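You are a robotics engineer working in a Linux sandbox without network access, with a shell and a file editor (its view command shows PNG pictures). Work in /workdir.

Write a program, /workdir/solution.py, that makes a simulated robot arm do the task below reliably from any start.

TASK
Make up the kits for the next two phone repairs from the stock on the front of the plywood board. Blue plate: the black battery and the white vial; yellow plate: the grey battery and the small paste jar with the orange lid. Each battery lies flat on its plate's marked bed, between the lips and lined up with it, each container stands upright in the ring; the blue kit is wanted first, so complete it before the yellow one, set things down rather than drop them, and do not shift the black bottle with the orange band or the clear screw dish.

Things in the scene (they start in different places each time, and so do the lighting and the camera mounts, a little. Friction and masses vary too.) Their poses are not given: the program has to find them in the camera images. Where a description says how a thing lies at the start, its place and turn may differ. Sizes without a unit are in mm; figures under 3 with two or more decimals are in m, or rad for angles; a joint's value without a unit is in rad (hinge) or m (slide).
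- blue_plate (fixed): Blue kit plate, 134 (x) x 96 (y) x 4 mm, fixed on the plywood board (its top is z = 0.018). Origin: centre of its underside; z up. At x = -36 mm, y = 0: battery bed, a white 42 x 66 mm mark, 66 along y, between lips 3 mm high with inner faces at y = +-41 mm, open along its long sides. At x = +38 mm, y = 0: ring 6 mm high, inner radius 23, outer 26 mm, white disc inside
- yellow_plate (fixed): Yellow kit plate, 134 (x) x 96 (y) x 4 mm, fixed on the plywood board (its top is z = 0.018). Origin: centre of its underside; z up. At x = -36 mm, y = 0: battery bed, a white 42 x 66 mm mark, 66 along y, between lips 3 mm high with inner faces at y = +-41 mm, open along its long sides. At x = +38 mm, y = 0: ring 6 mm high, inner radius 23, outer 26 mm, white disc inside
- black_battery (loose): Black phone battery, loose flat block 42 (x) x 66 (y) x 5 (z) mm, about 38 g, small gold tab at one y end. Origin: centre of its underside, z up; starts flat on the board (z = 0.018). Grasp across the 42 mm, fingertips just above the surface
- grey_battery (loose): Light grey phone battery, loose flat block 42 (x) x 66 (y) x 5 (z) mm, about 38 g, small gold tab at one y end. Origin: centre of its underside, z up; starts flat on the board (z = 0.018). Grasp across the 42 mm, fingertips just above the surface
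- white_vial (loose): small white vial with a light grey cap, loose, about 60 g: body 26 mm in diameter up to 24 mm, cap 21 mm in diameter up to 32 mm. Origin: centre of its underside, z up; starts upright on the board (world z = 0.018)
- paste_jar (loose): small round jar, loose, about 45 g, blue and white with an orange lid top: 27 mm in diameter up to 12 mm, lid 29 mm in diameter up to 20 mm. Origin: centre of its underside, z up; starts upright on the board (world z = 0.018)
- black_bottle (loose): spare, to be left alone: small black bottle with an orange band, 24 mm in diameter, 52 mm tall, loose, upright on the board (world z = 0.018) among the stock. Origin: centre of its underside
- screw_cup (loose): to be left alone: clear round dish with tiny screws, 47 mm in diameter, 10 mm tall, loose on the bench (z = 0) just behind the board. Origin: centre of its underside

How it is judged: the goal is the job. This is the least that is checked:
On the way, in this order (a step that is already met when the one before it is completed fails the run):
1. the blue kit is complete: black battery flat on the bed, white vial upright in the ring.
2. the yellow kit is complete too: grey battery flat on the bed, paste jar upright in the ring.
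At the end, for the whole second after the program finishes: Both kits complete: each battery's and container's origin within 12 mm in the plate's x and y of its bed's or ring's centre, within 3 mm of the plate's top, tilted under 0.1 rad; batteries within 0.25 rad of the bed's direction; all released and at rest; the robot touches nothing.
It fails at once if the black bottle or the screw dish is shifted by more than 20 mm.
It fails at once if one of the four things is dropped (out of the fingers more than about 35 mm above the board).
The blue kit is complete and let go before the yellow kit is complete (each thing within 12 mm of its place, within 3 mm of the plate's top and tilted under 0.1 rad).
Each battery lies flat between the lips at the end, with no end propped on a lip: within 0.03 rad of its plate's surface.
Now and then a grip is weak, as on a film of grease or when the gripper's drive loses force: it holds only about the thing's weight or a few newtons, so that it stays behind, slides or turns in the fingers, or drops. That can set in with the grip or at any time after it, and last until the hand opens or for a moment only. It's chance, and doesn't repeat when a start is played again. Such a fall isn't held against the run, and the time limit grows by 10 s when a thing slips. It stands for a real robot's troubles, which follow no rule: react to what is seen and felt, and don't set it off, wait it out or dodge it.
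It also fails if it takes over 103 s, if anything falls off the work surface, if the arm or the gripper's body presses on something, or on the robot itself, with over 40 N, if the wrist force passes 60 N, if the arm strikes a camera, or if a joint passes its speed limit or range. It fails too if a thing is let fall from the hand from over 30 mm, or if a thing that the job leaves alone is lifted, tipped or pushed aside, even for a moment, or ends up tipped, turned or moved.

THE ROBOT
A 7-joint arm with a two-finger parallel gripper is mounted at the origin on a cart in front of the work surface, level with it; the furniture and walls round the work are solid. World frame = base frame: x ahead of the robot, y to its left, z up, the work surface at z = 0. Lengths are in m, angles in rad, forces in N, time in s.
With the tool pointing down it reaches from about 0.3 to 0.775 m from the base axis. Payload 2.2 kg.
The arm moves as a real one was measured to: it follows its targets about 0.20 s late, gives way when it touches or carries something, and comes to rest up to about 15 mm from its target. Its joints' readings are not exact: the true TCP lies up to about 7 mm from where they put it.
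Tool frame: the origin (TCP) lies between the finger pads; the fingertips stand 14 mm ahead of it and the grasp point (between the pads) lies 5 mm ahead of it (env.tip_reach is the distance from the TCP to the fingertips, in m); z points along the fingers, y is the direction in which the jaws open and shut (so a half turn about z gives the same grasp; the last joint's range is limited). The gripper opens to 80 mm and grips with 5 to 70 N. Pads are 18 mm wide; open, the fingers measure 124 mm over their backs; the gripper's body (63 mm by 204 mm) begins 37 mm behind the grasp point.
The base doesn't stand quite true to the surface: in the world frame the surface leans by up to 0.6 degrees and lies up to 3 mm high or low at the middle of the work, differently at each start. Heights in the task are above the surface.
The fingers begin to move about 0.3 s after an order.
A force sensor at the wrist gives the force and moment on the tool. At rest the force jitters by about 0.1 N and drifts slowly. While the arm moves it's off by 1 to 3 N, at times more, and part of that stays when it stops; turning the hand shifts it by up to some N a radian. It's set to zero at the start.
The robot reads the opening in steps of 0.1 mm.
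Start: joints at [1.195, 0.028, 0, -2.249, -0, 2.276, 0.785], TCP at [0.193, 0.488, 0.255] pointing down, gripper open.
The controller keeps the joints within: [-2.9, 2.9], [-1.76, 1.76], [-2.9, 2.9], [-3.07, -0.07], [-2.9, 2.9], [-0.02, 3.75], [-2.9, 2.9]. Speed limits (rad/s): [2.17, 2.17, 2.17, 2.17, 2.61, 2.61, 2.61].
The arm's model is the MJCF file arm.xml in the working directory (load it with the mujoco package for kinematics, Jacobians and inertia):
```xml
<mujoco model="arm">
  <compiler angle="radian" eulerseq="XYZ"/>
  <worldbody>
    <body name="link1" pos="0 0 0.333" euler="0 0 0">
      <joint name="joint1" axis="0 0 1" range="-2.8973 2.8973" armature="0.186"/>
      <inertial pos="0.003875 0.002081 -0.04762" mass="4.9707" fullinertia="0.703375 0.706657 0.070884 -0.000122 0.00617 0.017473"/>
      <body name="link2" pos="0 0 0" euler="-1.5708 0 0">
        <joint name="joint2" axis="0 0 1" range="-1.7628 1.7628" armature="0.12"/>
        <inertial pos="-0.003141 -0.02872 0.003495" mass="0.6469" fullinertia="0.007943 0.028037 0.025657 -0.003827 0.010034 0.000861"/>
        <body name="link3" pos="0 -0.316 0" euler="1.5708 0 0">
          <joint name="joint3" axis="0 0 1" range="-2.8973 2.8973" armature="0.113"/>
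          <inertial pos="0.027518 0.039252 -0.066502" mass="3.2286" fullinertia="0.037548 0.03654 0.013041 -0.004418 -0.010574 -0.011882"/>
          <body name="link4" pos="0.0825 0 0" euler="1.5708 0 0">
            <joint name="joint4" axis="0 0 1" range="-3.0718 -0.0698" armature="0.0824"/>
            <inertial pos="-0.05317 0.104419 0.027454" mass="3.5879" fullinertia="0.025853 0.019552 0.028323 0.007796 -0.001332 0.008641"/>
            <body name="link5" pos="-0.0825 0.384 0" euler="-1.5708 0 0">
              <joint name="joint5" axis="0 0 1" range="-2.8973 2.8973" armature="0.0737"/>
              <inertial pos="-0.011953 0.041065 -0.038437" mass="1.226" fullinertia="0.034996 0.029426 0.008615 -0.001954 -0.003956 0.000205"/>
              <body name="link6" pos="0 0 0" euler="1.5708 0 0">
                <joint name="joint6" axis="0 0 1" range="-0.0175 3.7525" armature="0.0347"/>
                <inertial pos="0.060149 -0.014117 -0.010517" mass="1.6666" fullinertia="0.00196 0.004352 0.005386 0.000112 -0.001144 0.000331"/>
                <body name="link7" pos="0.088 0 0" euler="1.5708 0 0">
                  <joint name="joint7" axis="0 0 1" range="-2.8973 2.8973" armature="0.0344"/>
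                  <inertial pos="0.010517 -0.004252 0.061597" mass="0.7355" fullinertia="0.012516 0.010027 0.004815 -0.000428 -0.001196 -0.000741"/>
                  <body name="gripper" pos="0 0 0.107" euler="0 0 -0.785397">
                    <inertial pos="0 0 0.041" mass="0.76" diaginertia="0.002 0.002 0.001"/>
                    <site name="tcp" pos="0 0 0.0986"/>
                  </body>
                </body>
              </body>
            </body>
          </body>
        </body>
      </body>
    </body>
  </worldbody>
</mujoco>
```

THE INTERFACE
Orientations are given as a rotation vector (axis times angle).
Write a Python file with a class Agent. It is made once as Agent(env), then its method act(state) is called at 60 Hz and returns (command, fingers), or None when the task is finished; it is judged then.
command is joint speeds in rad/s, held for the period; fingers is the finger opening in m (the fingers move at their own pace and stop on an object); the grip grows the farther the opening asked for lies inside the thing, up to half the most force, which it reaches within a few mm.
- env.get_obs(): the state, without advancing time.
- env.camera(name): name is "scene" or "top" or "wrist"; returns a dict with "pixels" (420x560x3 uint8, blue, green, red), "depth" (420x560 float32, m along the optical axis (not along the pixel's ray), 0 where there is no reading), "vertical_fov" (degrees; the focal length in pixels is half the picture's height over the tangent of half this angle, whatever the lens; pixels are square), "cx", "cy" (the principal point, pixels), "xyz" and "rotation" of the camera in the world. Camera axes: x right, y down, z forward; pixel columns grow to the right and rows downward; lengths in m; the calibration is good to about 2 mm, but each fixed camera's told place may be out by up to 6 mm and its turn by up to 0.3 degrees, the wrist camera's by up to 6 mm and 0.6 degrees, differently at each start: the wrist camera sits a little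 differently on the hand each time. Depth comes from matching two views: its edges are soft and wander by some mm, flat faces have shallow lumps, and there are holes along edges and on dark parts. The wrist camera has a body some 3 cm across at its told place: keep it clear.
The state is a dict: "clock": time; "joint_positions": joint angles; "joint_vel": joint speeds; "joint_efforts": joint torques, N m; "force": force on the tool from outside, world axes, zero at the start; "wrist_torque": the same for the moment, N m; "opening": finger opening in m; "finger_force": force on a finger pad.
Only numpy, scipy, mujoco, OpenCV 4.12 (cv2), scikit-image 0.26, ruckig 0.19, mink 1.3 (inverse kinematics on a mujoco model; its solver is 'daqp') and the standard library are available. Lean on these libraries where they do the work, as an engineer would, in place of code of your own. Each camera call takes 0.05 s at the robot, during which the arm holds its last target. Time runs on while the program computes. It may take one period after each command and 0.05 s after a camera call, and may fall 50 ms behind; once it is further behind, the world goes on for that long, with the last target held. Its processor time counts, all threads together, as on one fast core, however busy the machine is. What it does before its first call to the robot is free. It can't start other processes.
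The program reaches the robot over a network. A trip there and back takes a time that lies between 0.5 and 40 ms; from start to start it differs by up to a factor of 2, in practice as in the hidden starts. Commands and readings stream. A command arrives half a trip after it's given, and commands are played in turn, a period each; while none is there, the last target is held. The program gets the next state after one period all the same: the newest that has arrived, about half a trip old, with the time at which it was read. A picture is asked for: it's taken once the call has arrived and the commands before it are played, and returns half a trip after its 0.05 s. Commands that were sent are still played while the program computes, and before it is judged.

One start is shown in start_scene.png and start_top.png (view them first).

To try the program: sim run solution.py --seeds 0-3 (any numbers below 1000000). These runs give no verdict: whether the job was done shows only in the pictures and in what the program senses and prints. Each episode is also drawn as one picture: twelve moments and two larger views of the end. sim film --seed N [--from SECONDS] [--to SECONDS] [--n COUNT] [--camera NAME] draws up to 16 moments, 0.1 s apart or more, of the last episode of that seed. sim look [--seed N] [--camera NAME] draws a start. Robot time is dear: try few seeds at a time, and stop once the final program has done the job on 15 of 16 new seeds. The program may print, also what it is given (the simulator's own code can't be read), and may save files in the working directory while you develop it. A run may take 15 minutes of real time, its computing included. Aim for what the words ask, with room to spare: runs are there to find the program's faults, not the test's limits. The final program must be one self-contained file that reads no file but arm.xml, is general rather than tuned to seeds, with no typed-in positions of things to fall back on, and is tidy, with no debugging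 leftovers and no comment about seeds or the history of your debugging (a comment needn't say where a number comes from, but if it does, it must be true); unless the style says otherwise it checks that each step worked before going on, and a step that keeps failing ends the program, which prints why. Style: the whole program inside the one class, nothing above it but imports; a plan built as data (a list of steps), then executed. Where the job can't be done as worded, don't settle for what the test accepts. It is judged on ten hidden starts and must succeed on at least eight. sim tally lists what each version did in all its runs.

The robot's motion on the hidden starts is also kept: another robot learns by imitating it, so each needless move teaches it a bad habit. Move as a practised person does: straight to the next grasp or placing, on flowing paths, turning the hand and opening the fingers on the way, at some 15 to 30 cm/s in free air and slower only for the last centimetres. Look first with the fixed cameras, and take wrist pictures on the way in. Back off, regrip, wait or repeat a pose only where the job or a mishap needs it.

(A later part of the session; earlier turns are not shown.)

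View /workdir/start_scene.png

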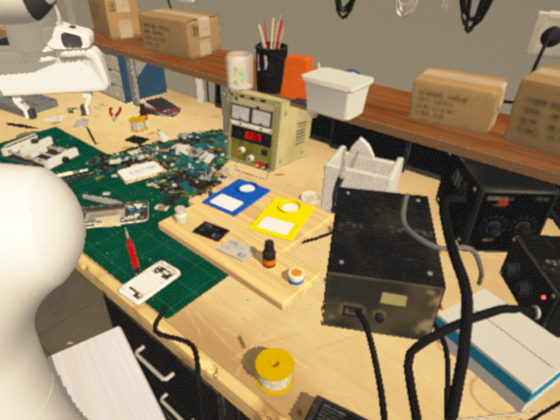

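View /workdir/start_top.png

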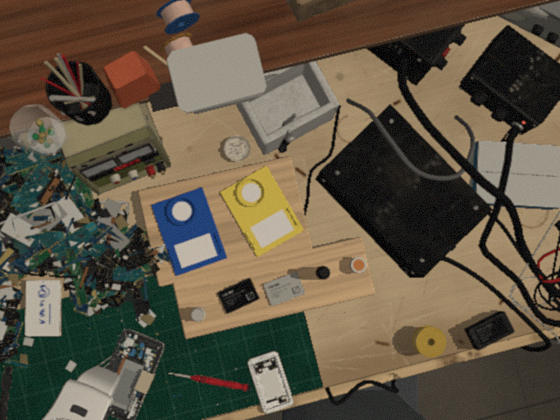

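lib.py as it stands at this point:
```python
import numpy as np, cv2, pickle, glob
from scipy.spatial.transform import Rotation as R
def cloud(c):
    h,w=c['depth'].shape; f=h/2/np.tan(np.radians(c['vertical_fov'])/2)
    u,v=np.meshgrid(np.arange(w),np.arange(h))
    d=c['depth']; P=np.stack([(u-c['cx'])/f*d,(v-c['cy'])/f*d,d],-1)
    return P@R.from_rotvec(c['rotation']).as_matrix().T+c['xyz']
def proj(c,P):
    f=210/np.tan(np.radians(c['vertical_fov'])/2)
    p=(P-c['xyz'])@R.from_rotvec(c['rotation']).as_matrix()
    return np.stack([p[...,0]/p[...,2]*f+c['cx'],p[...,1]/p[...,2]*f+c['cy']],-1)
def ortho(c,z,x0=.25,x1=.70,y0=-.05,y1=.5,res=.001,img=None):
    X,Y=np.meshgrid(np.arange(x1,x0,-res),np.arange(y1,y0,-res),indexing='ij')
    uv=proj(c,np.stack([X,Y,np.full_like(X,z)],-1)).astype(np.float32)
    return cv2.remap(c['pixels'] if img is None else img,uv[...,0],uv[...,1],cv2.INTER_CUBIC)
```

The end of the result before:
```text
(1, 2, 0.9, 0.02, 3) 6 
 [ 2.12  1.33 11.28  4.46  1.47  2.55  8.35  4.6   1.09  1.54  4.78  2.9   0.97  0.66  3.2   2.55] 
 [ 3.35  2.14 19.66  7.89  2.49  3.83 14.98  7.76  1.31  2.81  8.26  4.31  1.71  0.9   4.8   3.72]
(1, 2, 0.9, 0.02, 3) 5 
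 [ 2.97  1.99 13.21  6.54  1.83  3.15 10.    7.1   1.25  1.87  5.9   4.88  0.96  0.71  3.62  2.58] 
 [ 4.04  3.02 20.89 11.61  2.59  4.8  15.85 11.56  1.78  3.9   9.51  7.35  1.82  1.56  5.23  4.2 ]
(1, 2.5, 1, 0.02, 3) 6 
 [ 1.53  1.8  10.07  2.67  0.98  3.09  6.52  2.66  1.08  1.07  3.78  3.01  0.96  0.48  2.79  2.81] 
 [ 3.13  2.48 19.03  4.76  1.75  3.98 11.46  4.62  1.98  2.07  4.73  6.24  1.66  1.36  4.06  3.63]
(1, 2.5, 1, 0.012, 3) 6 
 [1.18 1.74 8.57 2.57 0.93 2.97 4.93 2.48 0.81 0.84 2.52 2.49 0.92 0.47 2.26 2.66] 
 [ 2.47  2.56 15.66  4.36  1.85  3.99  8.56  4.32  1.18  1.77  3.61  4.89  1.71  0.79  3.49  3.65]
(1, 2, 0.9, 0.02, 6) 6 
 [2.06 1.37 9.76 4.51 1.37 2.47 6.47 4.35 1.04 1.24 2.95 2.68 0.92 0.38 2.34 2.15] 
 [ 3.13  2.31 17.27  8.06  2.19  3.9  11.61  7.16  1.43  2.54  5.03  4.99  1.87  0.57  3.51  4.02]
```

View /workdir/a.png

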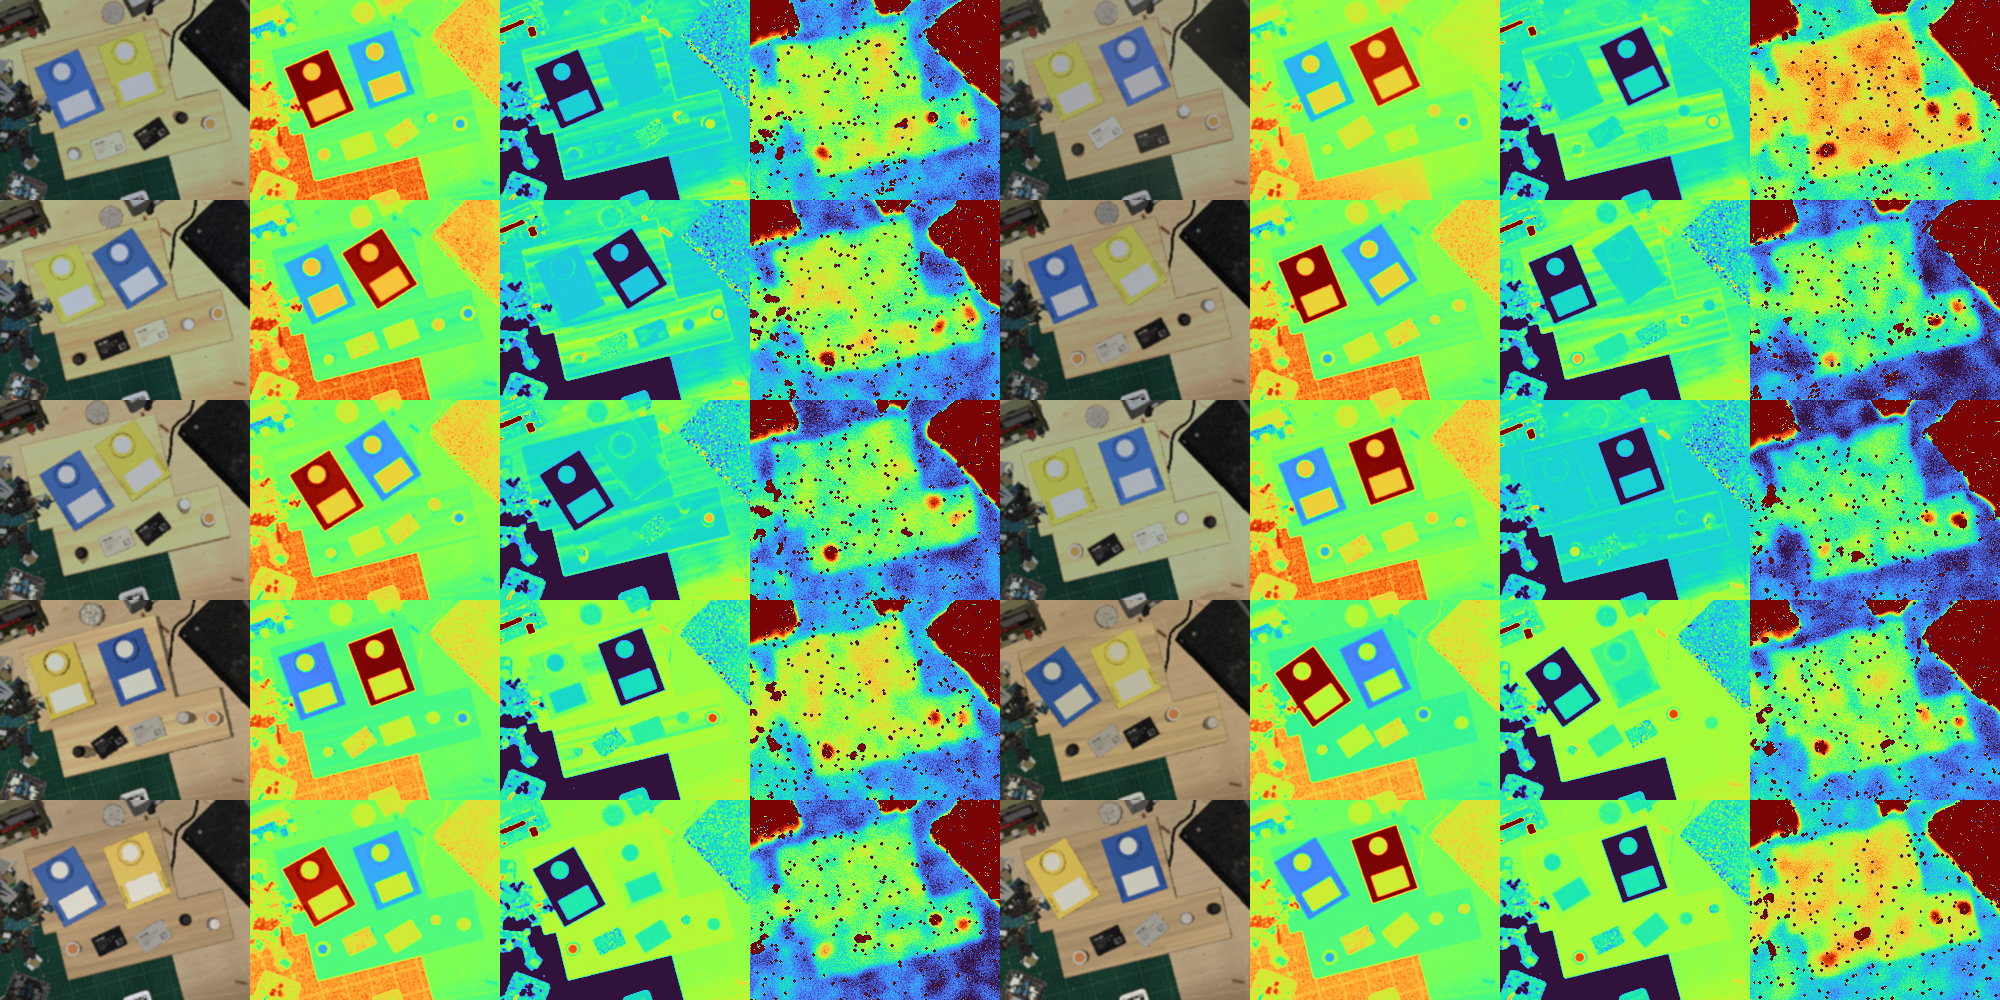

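```bash
cd /workdir; cat > solution.py <<'E'
from collections import deque
from types import SimpleNamespace

import cv2
import mink
import mujoco
import numpy as np
from scipy.spatial.transform import Rotation


class Agent:
    """Makes up two repair kits.

    The top camera gives the layout and the obstacles; wrist depth pictures taken on the way
    refine each grasp and placing. A hand pose is (x, y, z, yaw, pitch, roll) of the point
    between the fingertips, and the hand's path is a sum of overlapping minimum-jerk strokes.
    """

    class Mishap(Exception):
        """A step did not work."""

    KITS = (("blue_plate", ("black_battery", "white_vial")),
            ("yellow_plate", ("grey_battery", "paste_jar")))
    # half: half sizes; corner: corner radius; top: radius of a container's top face;
    # grip: fingertip height above the underside; spot: its place along the plate's x
    BATTERY = dict(round=False, half=(.021, .033), corner=.003, height=.005, grip=.001, spot=-.036)
    PLATE = dict(round=False, half=(.067, .048), corner=0., height=.004)
    SHAPES = {
        "blue_plate": PLATE, "yellow_plate": PLATE, "black_battery": BATTERY, "grey_battery": BATTERY,
        "white_vial": dict(round=True, half=(.013, .013), corner=.013, height=.032, top=.0105,
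                           grip=.011, spot=.038),
        "paste_jar": dict(round=True, half=(.0145, .0145), corner=.0145, height=.020, top=.0145,
                          grip=.009, spot=.038),
        "black_bottle": dict(round=True, half=(.012, .012), corner=.012, height=.052, top=.012),
    }

    DT = 1 / 60
    TRIES = 5               # attempts at one thing before giving up
    PLAY = .024             # how much wider than a thing the fingers open
    SQUEEZE = .008          # how much narrower than a thing they are asked to close
    MARGIN = .018           # clearance wanted in passing
    VIEW_HEIGHT = .05       # fingertip height above the board for wrist pictures
    CARRY_HEIGHT = .024     # least height of a carried thing above the board
    CREEP = .022            # speed of the last millimetres before a contact

    # The arm's servo (joint plus Cartesian impedance) and dry friction, fitted to logged moves.
    JOINT_K = np.diag([40., 30, 50, 25, 35, 25, 10])
    JOINT_D = np.diag([4., 6, 5, 5, 3, 2, 1])
    TOOL_K = np.diag([400., 400, 400, 15, 15, 15])
    TOOL_D = np.diag([37., 37, 37, 2, 2, 2])
    FRICTION = np.array([.7, .85, .6, .78, .3, .58, .38])
    LAG_TICKS = 9
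    # The pads' front face (tool x) and lower edge (tool z) as a truly placed wrist camera sees them.
    PAD_FACE, PAD_EDGE = .0078, .0095

    def __init__(self, env):
        self.env = env
        cv2.setNumThreads(1)
        self.model = mujoco.MjModel.from_xml_path("arm.xml")
        self.data = mujoco.MjData(self.model)
        self.config = mink.Configuration(self.model)
        self.hand_task = mink.FrameTask("tcp", "site", position_cost=1., orientation_cost=1.)
        self.elbow_task = mink.PostureTask(self.model, cost=[0, 0, .3, 0, 0, 0, 0])
        self.elbow_task.set_target(np.zeros(7))
        self.limits = [mink.ConfigurationLimit(self.model, min_distance_from_limits=.08)]

        self.things = {name: SimpleNamespace(name=name, xy=None, yaw=0., base=0., **shape)
                       for name, shape in self.SHAPES.items()}
        self.plates = [self.things[plate] for plate, _ in self.KITS]
        self.plan = [(action, self.things[name], self.things[plate])
                     for plate, names in self.KITS for name in names
                     for action in (self._pick, self._place, self._check)]

        self.held = None
        self.fingers = .08
        self.registered = False
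        self.strokes, self.time, self.creep, self.sinking = [], 0., 0., 0.
        self.forces = deque(maxlen=30)
        self.program = self._execute()

    def act(self, state):
        self.state = state
        self.hand = self._pose_at(state["joint_positions"])
        self.forces.append(state["force"])
        return next(self.program, None)

    # ------------------------------------------------------------------ the plan's execution

    def _execute(self):
        self._start_tracking()
        try:
            self._calibrate_wrist_camera()
            self._survey()
        except self.Mishap as why:
            print(f"Stopped: {why}")
            return
        todo = deque(self.plan)
        failures = dict.fromkeys(self.things, 0)
        while todo:
            action, thing, plate = todo.popleft()
            try:
                yield from action(thing, plate)
            except self.Mishap as why:
                print(f"{self.state['clock']:.1f} s, {thing.name}: {why}")
                yield from self._halt(.2)
                failures[thing.name] += 1
                if failures[thing.name] >= self.TRIES:
                    print(f"Stopped: {thing.name} failed {self.TRIES} times, last because {why}")
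                    return
                redo = (self._place,) if self.held else (self._find, self._pick, self._place)
                todo = deque([(step, thing, plate) for step in redo + (self._check,)]
                             + [step for step in todo if step[1] is not thing])
        yield from self._until(lambda: not self.strokes)
        print("Both kits are complete.")

    def _pick(self, thing, plate):
        width = 2 * thing.half[0]
        self.fingers = width + self.PLAY
        goal = self._grasp_pose(thing, plate)
        above = self._up(.006 if not thing.round else 0.)
        self._travel(goal + above, self.VIEW_HEIGHT if self.registered else 2 * self.VIEW_HEIGHT)
        yield from self._until(lambda: self._distance(goal) < .03)
        while True:
            far = self.hand[2] - self.board > 1.8 * self.VIEW_HEIGHT
            self._locate(thing, self._look(thing))
            goal = self._grasp_pose(thing, plate, goal[3])
            self._stroke(goal + above - self._aim(), .4)
            if not far:
                break
            yield from self._until(lambda: self.hand[2] - self.board < 1.2 * self.VIEW_HEIGHT)

        if thing.round:
            yield from self._until(lambda: self._remaining() < .1)
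        else:
            yield from self._touch_down(goal[2] - .008, thing.grip)
        self.fingers = width - self.SQUEEZE
        yield from self._until(lambda: self.state["finger_force"] > 15 and self.state["opening"] < width + .003
                               or self.state["opening"] < width - .005, timeout=1.3)
        if abs(self.state["opening"] - width) > .004:
            raise self.Mishap(f"the fingers closed to {self.state['opening'] * 1e3:.0f} mm")
        if self.state["finger_force"] < 10:
            raise self.Mishap(f"the grip is only {self.state['finger_force']:.1f} N")
        along = (thing.xy - self.hand[:2]) @ self._heading(self.hand[3])
        self.held = SimpleNamespace(thing=thing, along=along, width=self.state["opening"],
                                    below=self.hand[2] - self.board - thing.base)

    def _place(self, thing, plate):
        yaw = self._best_yaw(lambda yaw: [self._place_pose(plate, yaw)],
                             None if thing.round else plate.yaw + np.pi / 2)
        goal = self._place_pose(plate, yaw)
        above = self._up(.007)
        self._travel(goal + above, self.CARRY_HEIGHT + self.held.below)
        yield from self._until(lambda: self._distance(goal) < .04)
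        self._locate_plate(plate, self._look(plate))
        goal = self._place_pose(plate, yaw if thing.round else self._parallel(plate.yaw + np.pi / 2, yaw))
        self._stroke(goal + above - self._aim(), .4)
        yield from self._touch_down(goal[2] - .008, 0.)
        if self.hand[2] > goal[2] + .022:
            raise self.Mishap("it met something well above its place")

        thing.xy = self.hand[:2] + self.held.along * self._heading(self.hand[3])
        thing.yaw, thing.base = self.hand[3] - np.pi / 2, plate.height
        width, self.held = self.held.width, None
        self.fingers = width + .7 * self.PLAY
        yield from self._until(lambda: self.state["opening"] > width + .002, timeout=1.5)

    def _check(self, thing, plate):
        """Looks at the thing just let go as the hand rises from it."""
        start = self.hand[2]
        self._stroke(self._up(self.board + self.VIEW_HEIGHT + .005 - self._aim()[2]), .55)
        yield from self._until(lambda: self.hand[2] > start + .015 or not self.strokes)
        view = self._look(thing)
        self._locate_plate(plate, view, skip=thing)
        self._locate(thing, view)
        x, y = self._local(plate, *thing.xy)
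        turn = 0. if thing.round else self._parallel(thing.yaw - plate.yaw, 0.)
        report = (f"{(x - thing.spot) * 1e3:+.1f}, {y * 1e3:+.1f} mm off its place, "
                  f"turned {turn:+.2f} rad, tilted {thing.tilt:.3f} rad")
        if (max(abs(x - thing.spot), abs(y)) > .008 or abs(turn) > .15
                or abs(thing.base - plate.height) > .0025 or thing.tilt > (.12 if thing.round else .03)):
            raise self.Mishap(f"it lies {report}")
        print(f"{self.state['clock']:.1f} s, {thing.name} set down: {report}")

    def _find(self, thing, plate):
        """Opens the hand, rises and looks for a thing that is not where it was meant to be."""
        self.fingers = 2 * thing.half[0] + self.PLAY
        yield from self._until(lambda: self.state["opening"] > 2 * thing.half[0] + .006, timeout=1.5)
        goal = self._aim()
        goal[:3] = *thing.xy, self.board + .09
        self._travel(goal, .09)
        yield from self._until(lambda: not self.strokes)
        self._locate(thing, self._look(thing), reach=.08)

    # ------------------------------------------------------------------ grasps and paths

    def _grasp_pose(self, thing, plate, yaw=None):
        def pose(yaw):
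            return np.array([*thing.xy, self.board + thing.base + thing.grip, yaw, 0., 0.])

        def both_ends(yaw):
            onward = self._parallel(plate.yaw + np.pi / 2, yaw)
            return [pose(yaw), np.array([*self._spot(thing, plate), self.board + plate.height, onward, 0., 0.])]

        if thing.round:
            return pose(self._best_yaw(lambda yaw: [pose(yaw)], None, thing) if yaw is None else yaw)
        axis = thing.yaw + np.pi / 2
        return pose(self._best_yaw(both_ends, axis, thing) if yaw is None else self._parallel(axis, yaw))

    def _place_pose(self, plate, yaw):
        xy = self._spot(self.held.thing, plate) - self.held.along * self._heading(yaw)
        return np.array([*xy, self.board + plate.height + self.held.below, yaw, 0., 0.])

    def _spot(self, thing, plate):
        return plate.xy + thing.spot * self._heading(plate.yaw)

    def _best_yaw(self, poses_for, axis, skip=None):
        """The yaw (along the axis, if given) that leaves room round the hand for the least turning."""
        now = self._aim()[3]
        if axis is None:
            yaws = now + np.arange(-16, 17) * .12
        else:
            yaws = self._parallel(axis, now) + np.pi * np.arange(-1, 2)
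        poses = np.array([poses_for(yaw) for yaw in yaws])
        last_joint = np.arctan2(poses[..., 1], poses[..., 0]) + np.pi / 4 - poses[..., 3]
        points = self._obstacles(poses[:, :, :2].reshape(-1, 2), skip, low=False)
        room = self._gaps(poses.reshape(-1, 6), points).min(1).reshape(len(yaws), -1).min(1)
        cost = (abs(yaws - now) + 2 * np.maximum(0, 1.4 - room / self.MARGIN) ** 2 + 10 * (room < .004)
                + 100 * (abs(last_joint).max(1) > 2.65))
        return yaws[np.argmin(cost)]

    def _travel(self, goal, height):
        """Lays the lowest arch to the goal, at least this high, that keeps clear of everything."""
        start = self._aim()
        across = (goal - start) * [1, 1, 0, 1, 1, 1]
        span = max(.3 + np.linalg.norm(across[:2]) / .21, .35 + abs(across[3:]).max() / 1.3)
        points = self._obstacles(np.linspace(start[:2], goal[:2], 5))
        needed = np.minimum(self.MARGIN, .75 * self._gaps(np.array([self._reference(self.time), goal]), points).min(0))
        best = None
        for cruise in self.board + height + np.array([0, .012, .024, .04, .06, .09, .13]):
            rise, fall = cruise - start[2], goal[2] - cruise
            rise_time, fall_time = .4 + abs(rise) / .22, .45 + abs(fall) / .15
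            for overlap in (.75, .5, .25):
                leave = self.time + (rise_time * (1 - overlap) if rise > .01 else 0.)
                lower = max(leave + span - fall_time * overlap * .6, self.time + rise_time * .6)
                strokes = [(self.time, rise_time, self._up(rise)), (leave, span, across),
                           (lower, fall_time, self._up(fall))]
                path = self._reference(np.linspace(self.time, lower + fall_time, 36), strokes)
                lack = (needed - self._gaps(path, points)).max()
                if best is None or lack < best[0] - .001:
                    best = lack, strokes
                if lack <= 0:
                    self.strokes += strokes
                    return
        self.strokes += best[1]

    def _obstacles(self, near, skip=None, low=True):
        """Points on the tops of the furniture and of the things, near the given places."""
        points = [self.furniture + [0, 0, self.board]]
        for thing in self.things.values():
            if thing is skip or (self.held and thing is self.held.thing):
                continue
            x, y = np.mgrid[-1:1:9j, -1:1:9j].reshape(2, -1)
            if thing in self.plates:
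                if not low:
                    continue
                ring = np.linspace(0, 2 * np.pi, 16, endpoint=False)
                lip = np.linspace(-.054, -.018, 4)
                local = np.r_[np.c_[.038 + .0245 * np.cos(ring), .0245 * np.sin(ring), np.full(16, .010)],
                              np.c_[np.r_[lip, lip], np.repeat([-.042, .042], 4), np.full(8, .007)]]
            else:
                rim = np.maximum(abs(x), abs(y)) == 1
                scale = np.hypot(x[rim], y[rim]) if thing.round else 1.
                local = np.c_[x[rim] / scale * thing.half[0], y[rim] / scale * thing.half[1],
                              np.full(rim.sum(), thing.base + thing.height)]
            points.append(Rotation.from_euler("z", thing.yaw).apply(local) + [*thing.xy, self.board])
        points = np.vstack(points)
        return points[np.linalg.norm(points[:, None, :2] - near, axis=2).min(1) < .15]

    def _hand_parts(self, opening):
        """Rounded boxes: centre x, y; half x, y; corner radius; reach past the fingertips."""
        parts = [(0, side * (opening / 2 + .008), .010, .008, 0, 0) for side in (-1, 1)]
        parts += [(0, side * (opening / 2 + .014), .012, .012, 0, -.018) for side in (-1, 1)]
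        parts += [(0, 0, .0315, .102, .008, -.045),         # body
                  (.060, .011, .036, .022, .010, -.072),    # camera and its bracket
                  (0, 0, .055, .055, .055, -.110)]          # wrist
        if self.held:
            thing = self.held.thing
            parts.append((self.held.along, 0, thing.half[1], thing.half[0], thing.corner, self.held.below))
        return parts

    def _gaps(self, poses, points):
        """Distance from the hand, with what it holds, to each point for each pose."""
        local = (points[None] - poses[:, None, :3]) @ self._rotation(poses)
        return self._hand_distance(local.astype(np.float32), self.held.width if self.held else self.fingers)

    def _hand_distance(self, local, opening):
        x, y, z = np.moveaxis(local, -1, 0)
        gaps = [np.hypot(np.maximum(self._box(x - cx, y - cy, (hx, hy), corner), 0), np.maximum(z - reach, 0))
                for cx, cy, hx, hy, corner, reach in self._hand_parts(opening)]
        return np.min(gaps, axis=0)

    # ------------------------------------------------------------------ motion

    def _start_tracking(self):
        joints = self.state["joint_positions"].copy()
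        self.origin = self.hand.copy()
        self.config.update(joints)
        self.target = joints
        self.history = deque([joints] * self.LAG_TICKS, maxlen=self.LAG_TICKS)
        self.trim, self.lead = np.zeros(7), np.zeros(7)

    def _stroke(self, change, duration):
        self.strokes.append((self.time, duration, change))

    def _reference(self, time, extra=()):
        pose = self.origin + np.zeros((*np.shape(time), 1))
        for start, duration, change in [*self.strokes, *extra]:
            u = np.clip((time - start) / duration, 0, 1)
            pose = pose + np.multiply.outer(u ** 3 * (10 - 15 * u + 6 * u * u), change)
        return pose

    def _aim(self):
        return self._reference(np.inf)

    def _remaining(self):
        return max([start + duration - self.time for start, duration, _ in self.strokes], default=0.)

    def _distance(self, goal):
        return np.linalg.norm(self.hand[:2] - goal[:2])

    def _tick(self, pace=1.):
        """Advances the path by one period and returns the command that follows it."""
        self.time += pace * self.DT
        self.sinking += .25 * (self.creep - self.sinking)
        self.origin[2] -= self.sinking * self.DT
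        self.origin += sum(change for start, duration, change in self.strokes if start + duration <= self.time)
        self.strokes = [stroke for stroke in self.strokes if stroke[0] + stroke[1] > self.time]

        pose = self._reference(self.time)
        rotation = self._rotation(pose)
        self.hand_task.set_target(mink.SE3.from_rotation_and_translation(
            mink.SO3.from_matrix(rotation), pose[:3] - self.env.tip_reach * rotation[:, 2]))
        for _ in range(2):
            self.config.integrate_inplace(mink.solve_ik(
                self.config, [self.hand_task, self.elbow_task], self.DT, "daqp", 1e-6, limits=self.limits), self.DT)
        joints = self.config.q
        speed = (joints - self.history[-1]) / self.DT
        acceleration = (joints - 2 * self.history[-1] + self.history[-2]) / self.DT ** 2

        # Error along the direction of travel is mostly timing, so it is left out.
        error = self.history[0] - self.state["joint_positions"]
        travel = (self.history[1] - self.history[0]) / self.DT
        error = np.clip(error - travel * (travel @ error) / (travel @ travel + .03 ** 2), -.01, .01)
        self.history.append(joints)
        self.trim = np.clip(self.trim + 2. * error * self.DT, -.03, .03)

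        # The target leads the path by what the servo needs to overcome damping, inertia and friction.
        data, jacobian, inertial = self.config.data, np.zeros((6, 7)), np.zeros(7)
        mujoco.mj_jacBody(self.model, data, jacobian[:3], jacobian[3:], self.model.body("gripper").id)
        mujoco.mj_crb(self.model, data)
        mujoco.mj_mulM(self.model, data, inertial, acceleration)
        torque = ((self.JOINT_D + jacobian.T @ self.TOOL_D @ jacobian) @ speed + inertial
                  + self.FRICTION * np.tanh((speed + 3 * error) / .015))
        self.lead += .35 * (np.linalg.solve(self.JOINT_K + jacobian.T @ self.TOOL_K @ jacobian, torque) - self.lead)
        command = np.clip((joints + self.trim + self.lead - self.target) / self.DT, -1.9, 1.9)
        self.target = self.target + command * self.DT
        return command, self.fingers

    def _until(self, done, timeout=6.):
        """Follows the path until a condition holds, watching the grip and the wrist force."""
        for _ in range(round(timeout / self.DT)):
            if self.held and self.state["opening"] < self.held.width - .004:
                self.held.thing.xy, self.held = self.hand[:2].copy(), None
                raise self.Mishap("it slipped out of the fingers")
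            if done():
                return
            if np.linalg.norm(self._push()) > 14 or np.linalg.norm(self.state["force"]) > 30:
                raise self.Mishap("the hand met something")
            yield self._tick()

    def _push(self):
        """The recent change of the wrist force."""
        return self.state["force"] - np.median(self.forces, axis=0)

    def _halt(self, duration):
        self.creep = 0.
        for pace in np.linspace(1, 0, round(duration / self.DT))[1:] if self.strokes else ():
            yield self._tick(pace)
        self.origin, self.strokes = self._reference(self.time), []

    def _touch_down(self, lowest, relief):
        """Ends the descent at a creep, stops on contact and takes the weight off by the relief."""
        heights = deque(maxlen=3)

        def touching():
            heights.append(self.hand[2])
            if self._reference(self.time)[2] - self._aim()[2] < .006:
                self.creep = self.CREEP
            stalled = len(heights) == 3 and heights[0] - heights[-1] < self.CREEP * self.DT
            return self._push()[2] > (1.5 if stalled and self.creep else 6.) or self.hand[2] < lowest

        yield from self._until(touching)
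        if self.hand[2] < lowest:
            raise self.Mishap("there was no surface where it was expected")
        contact = self.hand[2]
        yield from self._halt(.05)
        self.sinking = 0.
        self._stroke(self._up(contact + relief - self._aim()[2]), .25)

    # ------------------------------------------------------------------ the survey from above

    def _survey(self):
        """Finds the plates and the stock by colour, and the furniture by depth, with the top camera."""
        picture = self.env.camera("top")
        cloud, valid = self._cloud(picture, 1), picture["depth"] > 0
        cell, centre = .002, np.array([.5 * np.cos(.5), .5 * np.sin(.5)])
        centre = np.median(cloud[valid], axis=0)[:2]
        self.board = .018
        x, y = self._grid(centre, .34, cell)
        pixel = self._project(picture, np.stack([x, y, np.full_like(x, self.board)], -1)).astype(np.float32)

        def overhead(image):
            return cv2.remap(image.astype(np.float32), pixel[..., 0], pixel[..., 1], cv2.INTER_LINEAR)

        colour = overhead(cv2.GaussianBlur(picture["pixels"].astype(np.float32), (0, 0), .7)) + 6
        blueness = np.log(colour[..., 0] / np.sqrt(colour[..., 1] * colour[..., 2]))
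        brightness = colour.mean(-1)
        level = overhead(cv2.medianBlur(np.where(valid, cloud[..., 2], 0).astype(np.float32), 5))
        view = SimpleNamespace(x=x, y=y, cell=cell)

        def marks(u, v):
            return (self._box(u + .036, v, (.021, .033)) < 0) | (np.hypot(u - .038, v) < .018)

        def plate_pattern(u, v):
            edge, white = self._box(u, v, self.PLATE["half"]), marks(u, v)
            return [self._mean((edge < 0) & ~white) - .7 * self._mean(white)
                    - .3 * self._mean((edge > 0) & (edge < .008))]

        def find_plate(plate, layer):
            coarse = SimpleNamespace(x=x[::3, ::3], y=y[::3, ::3], cell=3 * cell)
            xy, yaw, _ = self._match(coarse, [layer[::3, ::3]], plate_pattern, .09, np.arange(32) * np.pi / 16)
            plate.xy, plate.yaw, score = self._match(view, [layer], plate_pattern, .09,
                                                     yaw + np.arange(-6, 7) * .025, xy, .012)
            if score < .35:
                raise self.Mishap(f"the {plate.name} is not in sight")

        blue, yellow = self.plates
        find_plate(blue, np.clip(blueness, -.5, 1.))
        rim = self._outline(blue, x, y)
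        around = (rim > .004) & (rim < .025)
        wood, white = np.median(blueness[around]), np.median(blueness[marks(*self._local(blue, x, y))])
        tint = (blueness - wood) / (white - wood)       # 0 on wood, 1 on white or grey, negative on yellow
        find_plate(yellow, np.clip(-tint, -1, 1))

        dark = np.clip((.65 - brightness / np.median(brightness[around])) / .2, 0, 1)
        pale = np.clip(1.3 * tint, 0, 1) * (1 - dark)
        orange = np.clip(-1.5 * tint, 0, 1) * (1 - dark)
        foreign = np.maximum(pale, dark)
        board_level = np.median(level[around])
        middle = (blue.xy + yellow.xy) / 2
        free = ((cv2.blur(level, (9, 9)) > board_level - .013) & (np.hypot(x - middle[0], y - middle[1]) < .32)
                & (rim > .005) & (self._outline(yellow, x, y) > .005))
        for name, layer in (("black_battery", dark), ("grey_battery", pale), ("paste_jar", orange),
                            ("white_vial", pale), ("black_bottle", dark)):
            thing = self.things[name]

            def pattern(u, v):
                edge = self._box(u, v, thing.half, thing.corner)
                inside = edge < (-.006 if layer is orange else -.001)
                return [self._mean(inside), -self._mean((edge > .004) & (edge < .010))]

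            layers, size = [layer * free, foreign], max(thing.half) + .02
            xy, yaw, score = self._match(view, layers, pattern, size,
                                         [0.] if thing.round else np.arange(8) * np.pi / 8, middle, .28)
            if not thing.round:
                xy, yaw, score = self._match(view, layers, pattern, size, yaw + np.arange(-6, 7) * .04, xy, .01)
            if score < .25:
                raise self.Mishap(f"the {name} is not in sight")
            thing.xy, thing.yaw = xy, yaw
            free &= self._outline(thing, x, y) > .004
            seen_at = thing.height * (.6 if layer is dark else .9)
            thing.xy = xy + (picture["xyz"][:2] - xy) * seen_at / (picture["xyz"][2] - self.board)

        points = cloud[valid] - [0, 0, board_level]
        robot = (np.linalg.norm(points[:, :2] - self.hand[:2], axis=1) < .16) & (points[:, 2] > .15)
        points = points[~robot & (points[:, 2] > .035) & (points[:, 2] < .32)]
        for thing in self.things.values():
            points = points[self._outline(thing, points[:, 0], points[:, 1]) > .012]
        points = points[np.argsort(-points[:, 2])]
        key = np.round(points[:, :2] / .01).astype(int) @ [1000, 1]
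        _, highest, count = np.unique(key, return_index=True, return_counts=True)
        self.furniture = points[highest[count >= 4]]

    # ------------------------------------------------------------------ wrist pictures

    def _calibrate_wrist_camera(self):
        """Measures where the wrist camera really sits from where it sees the finger pads."""
        picture = self.env.camera("wrist")
        rotation = self._rotation(self.hand)
        self.mount_rotation = rotation.T @ Rotation.from_rotvec(picture["rotation"]).as_matrix()
        self.mount = rotation.T @ (picture["xyz"] - self.hand[:3])
        near = (picture["depth"] > 0) & (picture["depth"] < .14)
        points = (self._cloud(picture, 1)[near] - self.hand[:3]) @ rotation + [0, 0, self.env.tip_reach]
        pads = []
        for side in (-1, 1):
            finger = points[side * points[:, 1] > .02]
            if len(finger) < 200:
                raise self.Mishap("the wrist camera does not see the fingers")
            front = np.percentile(finger[:, 0], 70)
            face = finger[abs(finger[:, 0] - front) < .0012]
            edge = np.percentile(face[:, 2], 99)
            inner = side * np.percentile(side * face[face[:, 2] > edge - .008, 1], 1)
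            pads.append((front - self.PAD_FACE, inner, edge - self.PAD_EDGE))
        self.mount_error = np.mean(pads, axis=0)

    def _look(self, thing):
        """A map of heights above the board round a thing, NaN where unseen. Updates the board's level."""
        picture = self.env.camera("wrist")
        rotation = Rotation.from_rotvec(picture["rotation"]).as_matrix() @ self.mount_rotation.T
        cloud = self._cloud(picture, 2) - (rotation @ self.mount_error).astype(np.float32)
        local = ((cloud - (picture["xyz"] - rotation @ self.mount)) @ rotation).astype(np.float32)
        seen = picture["depth"][::2, ::2] > 0
        close = seen & (local[..., 2] < .006 + (self.held.below if self.held else 0.))
        own = np.zeros(seen.shape, np.uint8)
        own[close] = self._hand_distance(local[close], self.state["opening"]) < .005
        points = cloud[seen & (cv2.dilate(own, np.ones((7, 7))) == 0)]

        sample = points[::12].astype(float)
        hull = cv2.convexHull(np.float32([other.xy + .03 * self._heading(angle) for other in self.things.values()
                                          for angle in np.arange(8) * np.pi / 4]))[:, 0]
        sides = np.roll(hull, -1, axis=0) - hull
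        offsets = sample[:, None, :2] - hull
        sample = sample[(sides[:, 0] * offsets[..., 1] > sides[:, 1] * offsets[..., 0]).all(1)]
        if len(sample) < 300:
            raise self.Mishap("the wrist camera does not see the board")
        level = sample[:, 2] - self._relief(sample[:, 0], sample[:, 1])
        design = np.c_[sample[:, :2] - thing.xy, np.ones(len(sample))]
        plane = np.array([0, 0, np.median(level)])
        for tolerance in (.005, .003, .002, .0015, .0012):
            weight = np.maximum(0, 1 - ((level - design @ plane) / tolerance) ** 2)
            plane = np.linalg.lstsq(design * weight[:, None], level * weight, rcond=None)[0]
        self.board = plane[2]

        cell = .001
        x, y = self._grid(thing.xy, .13, cell)
        index = np.round((points[:, :2] - [x[0, 0], y[0, 0]]) / cell).astype(int)
        inside = ((index >= 0) & (index < len(x))).all(1)
        flat = index[inside] @ [len(x), 1]
        rise = (points[:, 2] - (points[:, :2] - thing.xy) @ plane[:2] - plane[2])[inside]
        total, count = (cv2.GaussianBlur(np.bincount(flat, weights, x.size).reshape(x.shape).astype(np.float32),
                                         (3, 3), .6) for weights in (rise, None))
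        return SimpleNamespace(x=x, y=y, cell=cell, height=total / np.where(count > .15, count, np.nan))

    def _relief(self, x, y):
        """The height above the board that the things should give, as far as they are known."""
        height = np.zeros_like(x)
        for thing in self.things.values():
            if not (self.held and thing is self.held.thing):
                height = np.maximum(height, (self._outline(thing, x, y) < 0) * (thing.base + thing.height))
        return height

    def _without_others(self, view, *kept):
        """The view's heights with the loose things other than the kept ones blanked."""
        height = view.height.copy()
        for other in self.things.values():
            if other not in (*kept, *self.plates) and not (self.held and other is self.held.thing):
                if np.linalg.norm(other.xy - [view.x.mean(), view.y.mean()]) < .15:
                    height[self._outline(other, view.x, view.y) < .002] = np.nan
        return height

    def _locate(self, thing, view, reach=.014):
        """Updates a loose thing's pose from a wrist view."""
        if not self.registered:
            reach = .028
        height = self._without_others(view, thing) if self.registered else view.height
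        ground = sum((self._outline(plate, view.x, view.y) < 0) * plate.height for plate in self.plates)
        above = height - ground * self.registered
        half, corner = ((thing.top,) * 2, thing.top) if thing.round else (thing.half, thing.corner)
        layer = np.nan_to_num(np.clip(np.minimum(above - thing.height + .0027, thing.height + .008 - above) / .001,
                                      -1, 1))

        def pattern(u, v):
            edge = self._box(u, v, half, corner)
            kernel = np.clip(-edge / .001, -1, 1) * (abs(edge) < .007)
            return [kernel / abs(kernel).sum()]

        size, xy, yaw = np.hypot(*half) + .008, thing.xy, thing.yaw
        if not thing.round and reach > .03:
            xy, yaw, _ = self._match(view, [layer], pattern, size, np.arange(16) * np.pi / 16, xy, reach)
            reach = .008
        yaws = [0.] if thing.round else yaw + np.arange(-4, 5) * .035
        xy, yaw, score = self._match(view, [layer], pattern, size, yaws, xy, reach)
        found = SimpleNamespace(xy=xy, yaw=yaw, half=half, corner=corner)
        face = (self._outline(found, view.x, view.y) < -.003) & (layer > 0)
        if score < .3 or face.sum() < .3 * (2 * half[0] - .006) * (2 * half[1] - .006):
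            raise self.Mishap("it is not to be seen where it was expected")
        top = np.linalg.lstsq(np.c_[view.x[face] - xy[0], view.y[face] - xy[1], np.ones(face.sum())],
                              height[face], rcond=None)[0]
        if not self.registered:
            shift = xy - thing.xy
            for other in self.things.values():
                other.xy = other.xy + shift
            self.furniture[:, :2] += shift
            self.registered = True
        thing.xy, thing.yaw, thing.tilt = xy, yaw, np.hypot(*top[:2])
        thing.base = top[2] - thing.height

    def _locate_plate(self, plate, view, skip=None):
        """Updates a plate's pose from its edges, lips and ring in a wrist view."""
        height = self._without_others(view)
        layers = [np.nan_to_num(np.clip((height - level) / .001, -1, 1)) for level in (.002, .0055)]

        def pattern(u, v):
            edge = self._box(u, v, plate.half)
            wall = np.minimum(abs(np.hypot(u - .038, v) - .0245) - .002,
                              self._box(u + .036, abs(v) - .043, (.017, .002)))
            kernels = [np.clip(-d / .001, -1, 1) * (abs(d) < band) for d, band in ((edge, .004), (wall, .003))]
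            return [kernel / sum(abs(k).sum() for k in kernels) for kernel in kernels]

        xy, yaw, score = self._match(view, layers, pattern, .088, plate.yaw + np.arange(-2, 3) * .02, plate.xy, .012)
        if score > .15:
            plate.xy, plate.yaw = xy, yaw

    # ------------------------------------------------------------------ geometry

    def _match(self, view, layers, pattern, size, yaws, near=None, reach=None):
        """The place, yaw and score at which a pattern of the given radius best fits a view's layers."""
        u, v = self._grid((0, 0), size, view.cell)
        corner, pad = np.array([view.x[0, 0], view.y[0, 0]]), len(u) // 2
        first, last = np.zeros(2, int), np.array(view.x.shape) - 1
        if near is not None:
            first, last = (np.clip(np.round((near + side * reach - corner) / view.cell).astype(int), first, last)
                           for side in (-1, 1))
        crops = [np.pad(layer.astype(np.float32), pad)[first[0]:last[0] + len(u), first[1]:last[1] + len(u)]
                 for layer in layers]
        scores = np.array([sum(cv2.matchTemplate(crop, kernel.astype(np.float32), cv2.TM_CCORR) for crop, kernel
                               in zip(crops, pattern(*self._turned(u, v, yaw)))) for yaw in yaws])
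        peak = np.array(np.unravel_index(scores.argmax(), scores.shape))
        fine = peak.astype(float)
        for axis, step in enumerate(np.eye(3, dtype=int)):
            if 0 < peak[axis] < scores.shape[axis] - 1:
                before, at, after = (scores[tuple(peak + k * step)] for k in (-1, 0, 1))
                fine[axis] += .5 * (after - before) / (2 * at - before - after + 1e-9)
        return corner + (first + fine[1:]) * view.cell, np.interp(fine[0], range(len(yaws)), yaws), scores.max()

    def _pose_at(self, joints):
        self.data.qpos[:] = joints
        mujoco.mj_kinematics(self.model, self.data)
        rotation = self.data.site("tcp").xmat.reshape(3, 3)
        yaw, pitch, roll = Rotation.from_matrix(rotation * [1, -1, -1]).as_euler("ZYX")
        yaw = (yaw + np.pi / 2) % (2 * np.pi) - np.pi / 2
        return np.array([*(self.data.site("tcp").xpos + self.env.tip_reach * rotation[:, 2]), yaw, pitch, roll])

    @staticmethod
    def _rotation(pose):
        return Rotation.from_euler("ZYX", pose[..., 3:]).as_matrix() * [1, -1, -1]

    @staticmethod
    def _focal(picture):
        return len(picture["depth"]) / 2 / np.tan(np.radians(picture["vertical_fov"]) / 2)

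    def _cloud(self, picture, stride):
        depth = picture["depth"][::stride, ::stride]
        rows, columns = np.indices(depth.shape) * stride
        rays = np.stack([(columns - picture["cx"]) / self._focal(picture),
                         (rows - picture["cy"]) / self._focal(picture), np.ones(depth.shape)], -1)
        return (rays * depth[..., None]) @ Rotation.from_rotvec(picture["rotation"]).as_matrix().T + picture["xyz"]

    def _project(self, picture, points):
        local = (points - picture["xyz"]) @ Rotation.from_rotvec(picture["rotation"]).as_matrix()
        return local[..., :2] / local[..., 2:] * self._focal(picture) + [picture["cx"], picture["cy"]]

    def _local(self, thing, x, y):
        return self._turned(x - float(thing.xy[0]), y - float(thing.xy[1]), thing.yaw)

    def _outline(self, thing, x, y):
        return self._box(*self._local(thing, x, y), thing.half, thing.corner)

    @staticmethod
    def _box(x, y, half, corner=0.):
        """Signed distance to a rounded rectangle."""
        dx, dy = abs(x) - (half[0] - corner), abs(y) - (half[1] - corner)
        outside = np.sqrt(np.maximum(dx, 0) ** 2 + np.maximum(dy, 0) ** 2)
        return outside + np.minimum(np.maximum(dx, dy), 0) - corner

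    @staticmethod
    def _turned(x, y, yaw):
        cos, sin = float(np.cos(yaw)), float(np.sin(yaw))
        return cos * x + sin * y, cos * y - sin * x

    @staticmethod
    def _grid(centre, radius, cell):
        steps = np.arange(-round(radius / cell), round(radius / cell) + 1) * cell
        return np.meshgrid(np.float32(centre[0] + steps), np.float32(centre[1] + steps), indexing="ij")

    @staticmethod
    def _mean(mask):
        return mask / mask.sum()

    @staticmethod
    def _heading(yaw):
        return np.array([np.cos(yaw), np.sin(yaw)])

    @staticmethod
    def _parallel(axis, near):
        """The direction along an axis that lies nearest to a given one."""
        return near + (axis - near + np.pi / 2) % np.pi - np.pi / 2

    @staticmethod
    def _up(height):
        return np.array([0, 0, height, 0, 0, 0.])
E
sed -i 's/        cell, centre = .002, np.array.*/        cell = .002/' solution.py
cat > t_survey.py <<'E'
from lib import *
import time, solution, sys
np.set_printoptions(suppress=True,linewidth=200,precision=3)
class Env:
    tip_reach=.0136
    def __init__(s,d): s.d=d
    def camera(s,n): return s.d[n]
ims=[]
for f in sorted(glob.glob('data/*.pkl')):
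    d=pickle.load(open(f,'rb')); a=solution.Agent(Env(d)); a.state=d['st']; a.hand=a._pose_at(d['st']['joint_positions'])
    sc=[]; m=a._match
    def mm(*x,**k):
        r=m(*x,**k); sc.append(r[2]); return r
    a._match=mm
    t=time.process_time(); a._calibrate_wrist_camera(); t1=time.process_time(); a._survey(); print(f,'%.3f %.3f'%(t1-t,time.process_time()-t1),a.mount_error*1e3,np.array(sc),len(a.furniture))
    im=ortho(d['top'],.018,x0=.25,x1=.7,y0=0,y1=.5)
    X,Y=np.meshgrid(np.arange(.7,.25,-.001),np.arange(.5,0,-.001),indexing='ij')
    for i,th in enumerate(a.things.values()):
        im[abs(a._outline(th,X,Y))<.0006]=[(255,255,0),(0,0,255),(0,255,0),(255,0,255),(255,0,0),(0,0,255),(0,255,255)][i]
    for p in a.furniture: cv2.circle(im,(int((.5-p[1])*1e3),int((.7-p[0])*1e3)),1,(0,0,255),-1)
    ims.append(im)
ims=ims[-12:]; ims+=[ims[0]*0]*(12-len(ims))
cv2.imwrite('a.png',np.vstack([np.hstack(ims[i:i+4]) for i in (0,4,8)]))
E
OMP_NUM_THREADS=1 python t_survey.py
```

View /workdir/a.png

```text
data/c400255.pkl 0.071 0.925 [3.832 2.296 2.307] [0.667 0.71  1.31  1.415 0.813 0.871 0.737 0.745 0.777 0.862 0.965] 1963
data/c403644.pkl 0.123 0.546 [-0.975 -1.507 -2.036] [0.614 0.657 1.262 1.347 0.936 0.936 0.697 0.698 0.784 0.887 0.992] 1978
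data/c406858.pkl 0.067 0.576 [-0.681  3.185 -1.957] [0.662 0.675 1.402 1.535 0.875 0.929 0.818 0.818 0.908 0.903 0.998] 1951
data/c407228.pkl 0.029 0.843 [-4.493  1.392  0.082] [0.758 0.83  1.444 1.564 0.856 0.917 0.965 0.969 0.876 0.88  0.899] 1886
data/c411253.pkl 0.319 0.949 [ 0.534  1.144 -2.61 ] [0.604 0.703 1.405 1.515 0.924 0.931 0.942 0.986 0.934 0.986 0.996] 1934
data/c417632.pkl 0.190 1.041 [ 0.061  2.819 -4.521] [0.544 0.613 1.372 1.509 0.901 0.911 0.908 0.957 0.929 0.939 1.   ] 1893
data/c418378.pkl 0.216 1.530 [-0.231 -0.7   -1.462] [0.742 0.809 1.408 1.523 0.924 0.948 0.896 0.904 0.892 0.927 0.99 ] 1709
data/c433517.pkl 0.051 0.803 [0.781 0.897 3.897] [0.648 0.718 1.47  1.557 0.877 0.916 0.865 0.865 0.889 0.908 0.999] 2090
data/s0_76587.pkl 0.146 0.732 [-2.488 -3.299 -1.02 ] [0.819 0.892 1.32  1.532 0.853 0.87  0.887 0.932 0.952 0.985 0.989] 1789
data/s1_76778.pkl 0.020 0.736 [-2.895  2.974 -2.626] [0.758 0.865 1.422 1.544 0.892 0.901 0.977 0.991 0.908 0.977 0.993] 1997
```

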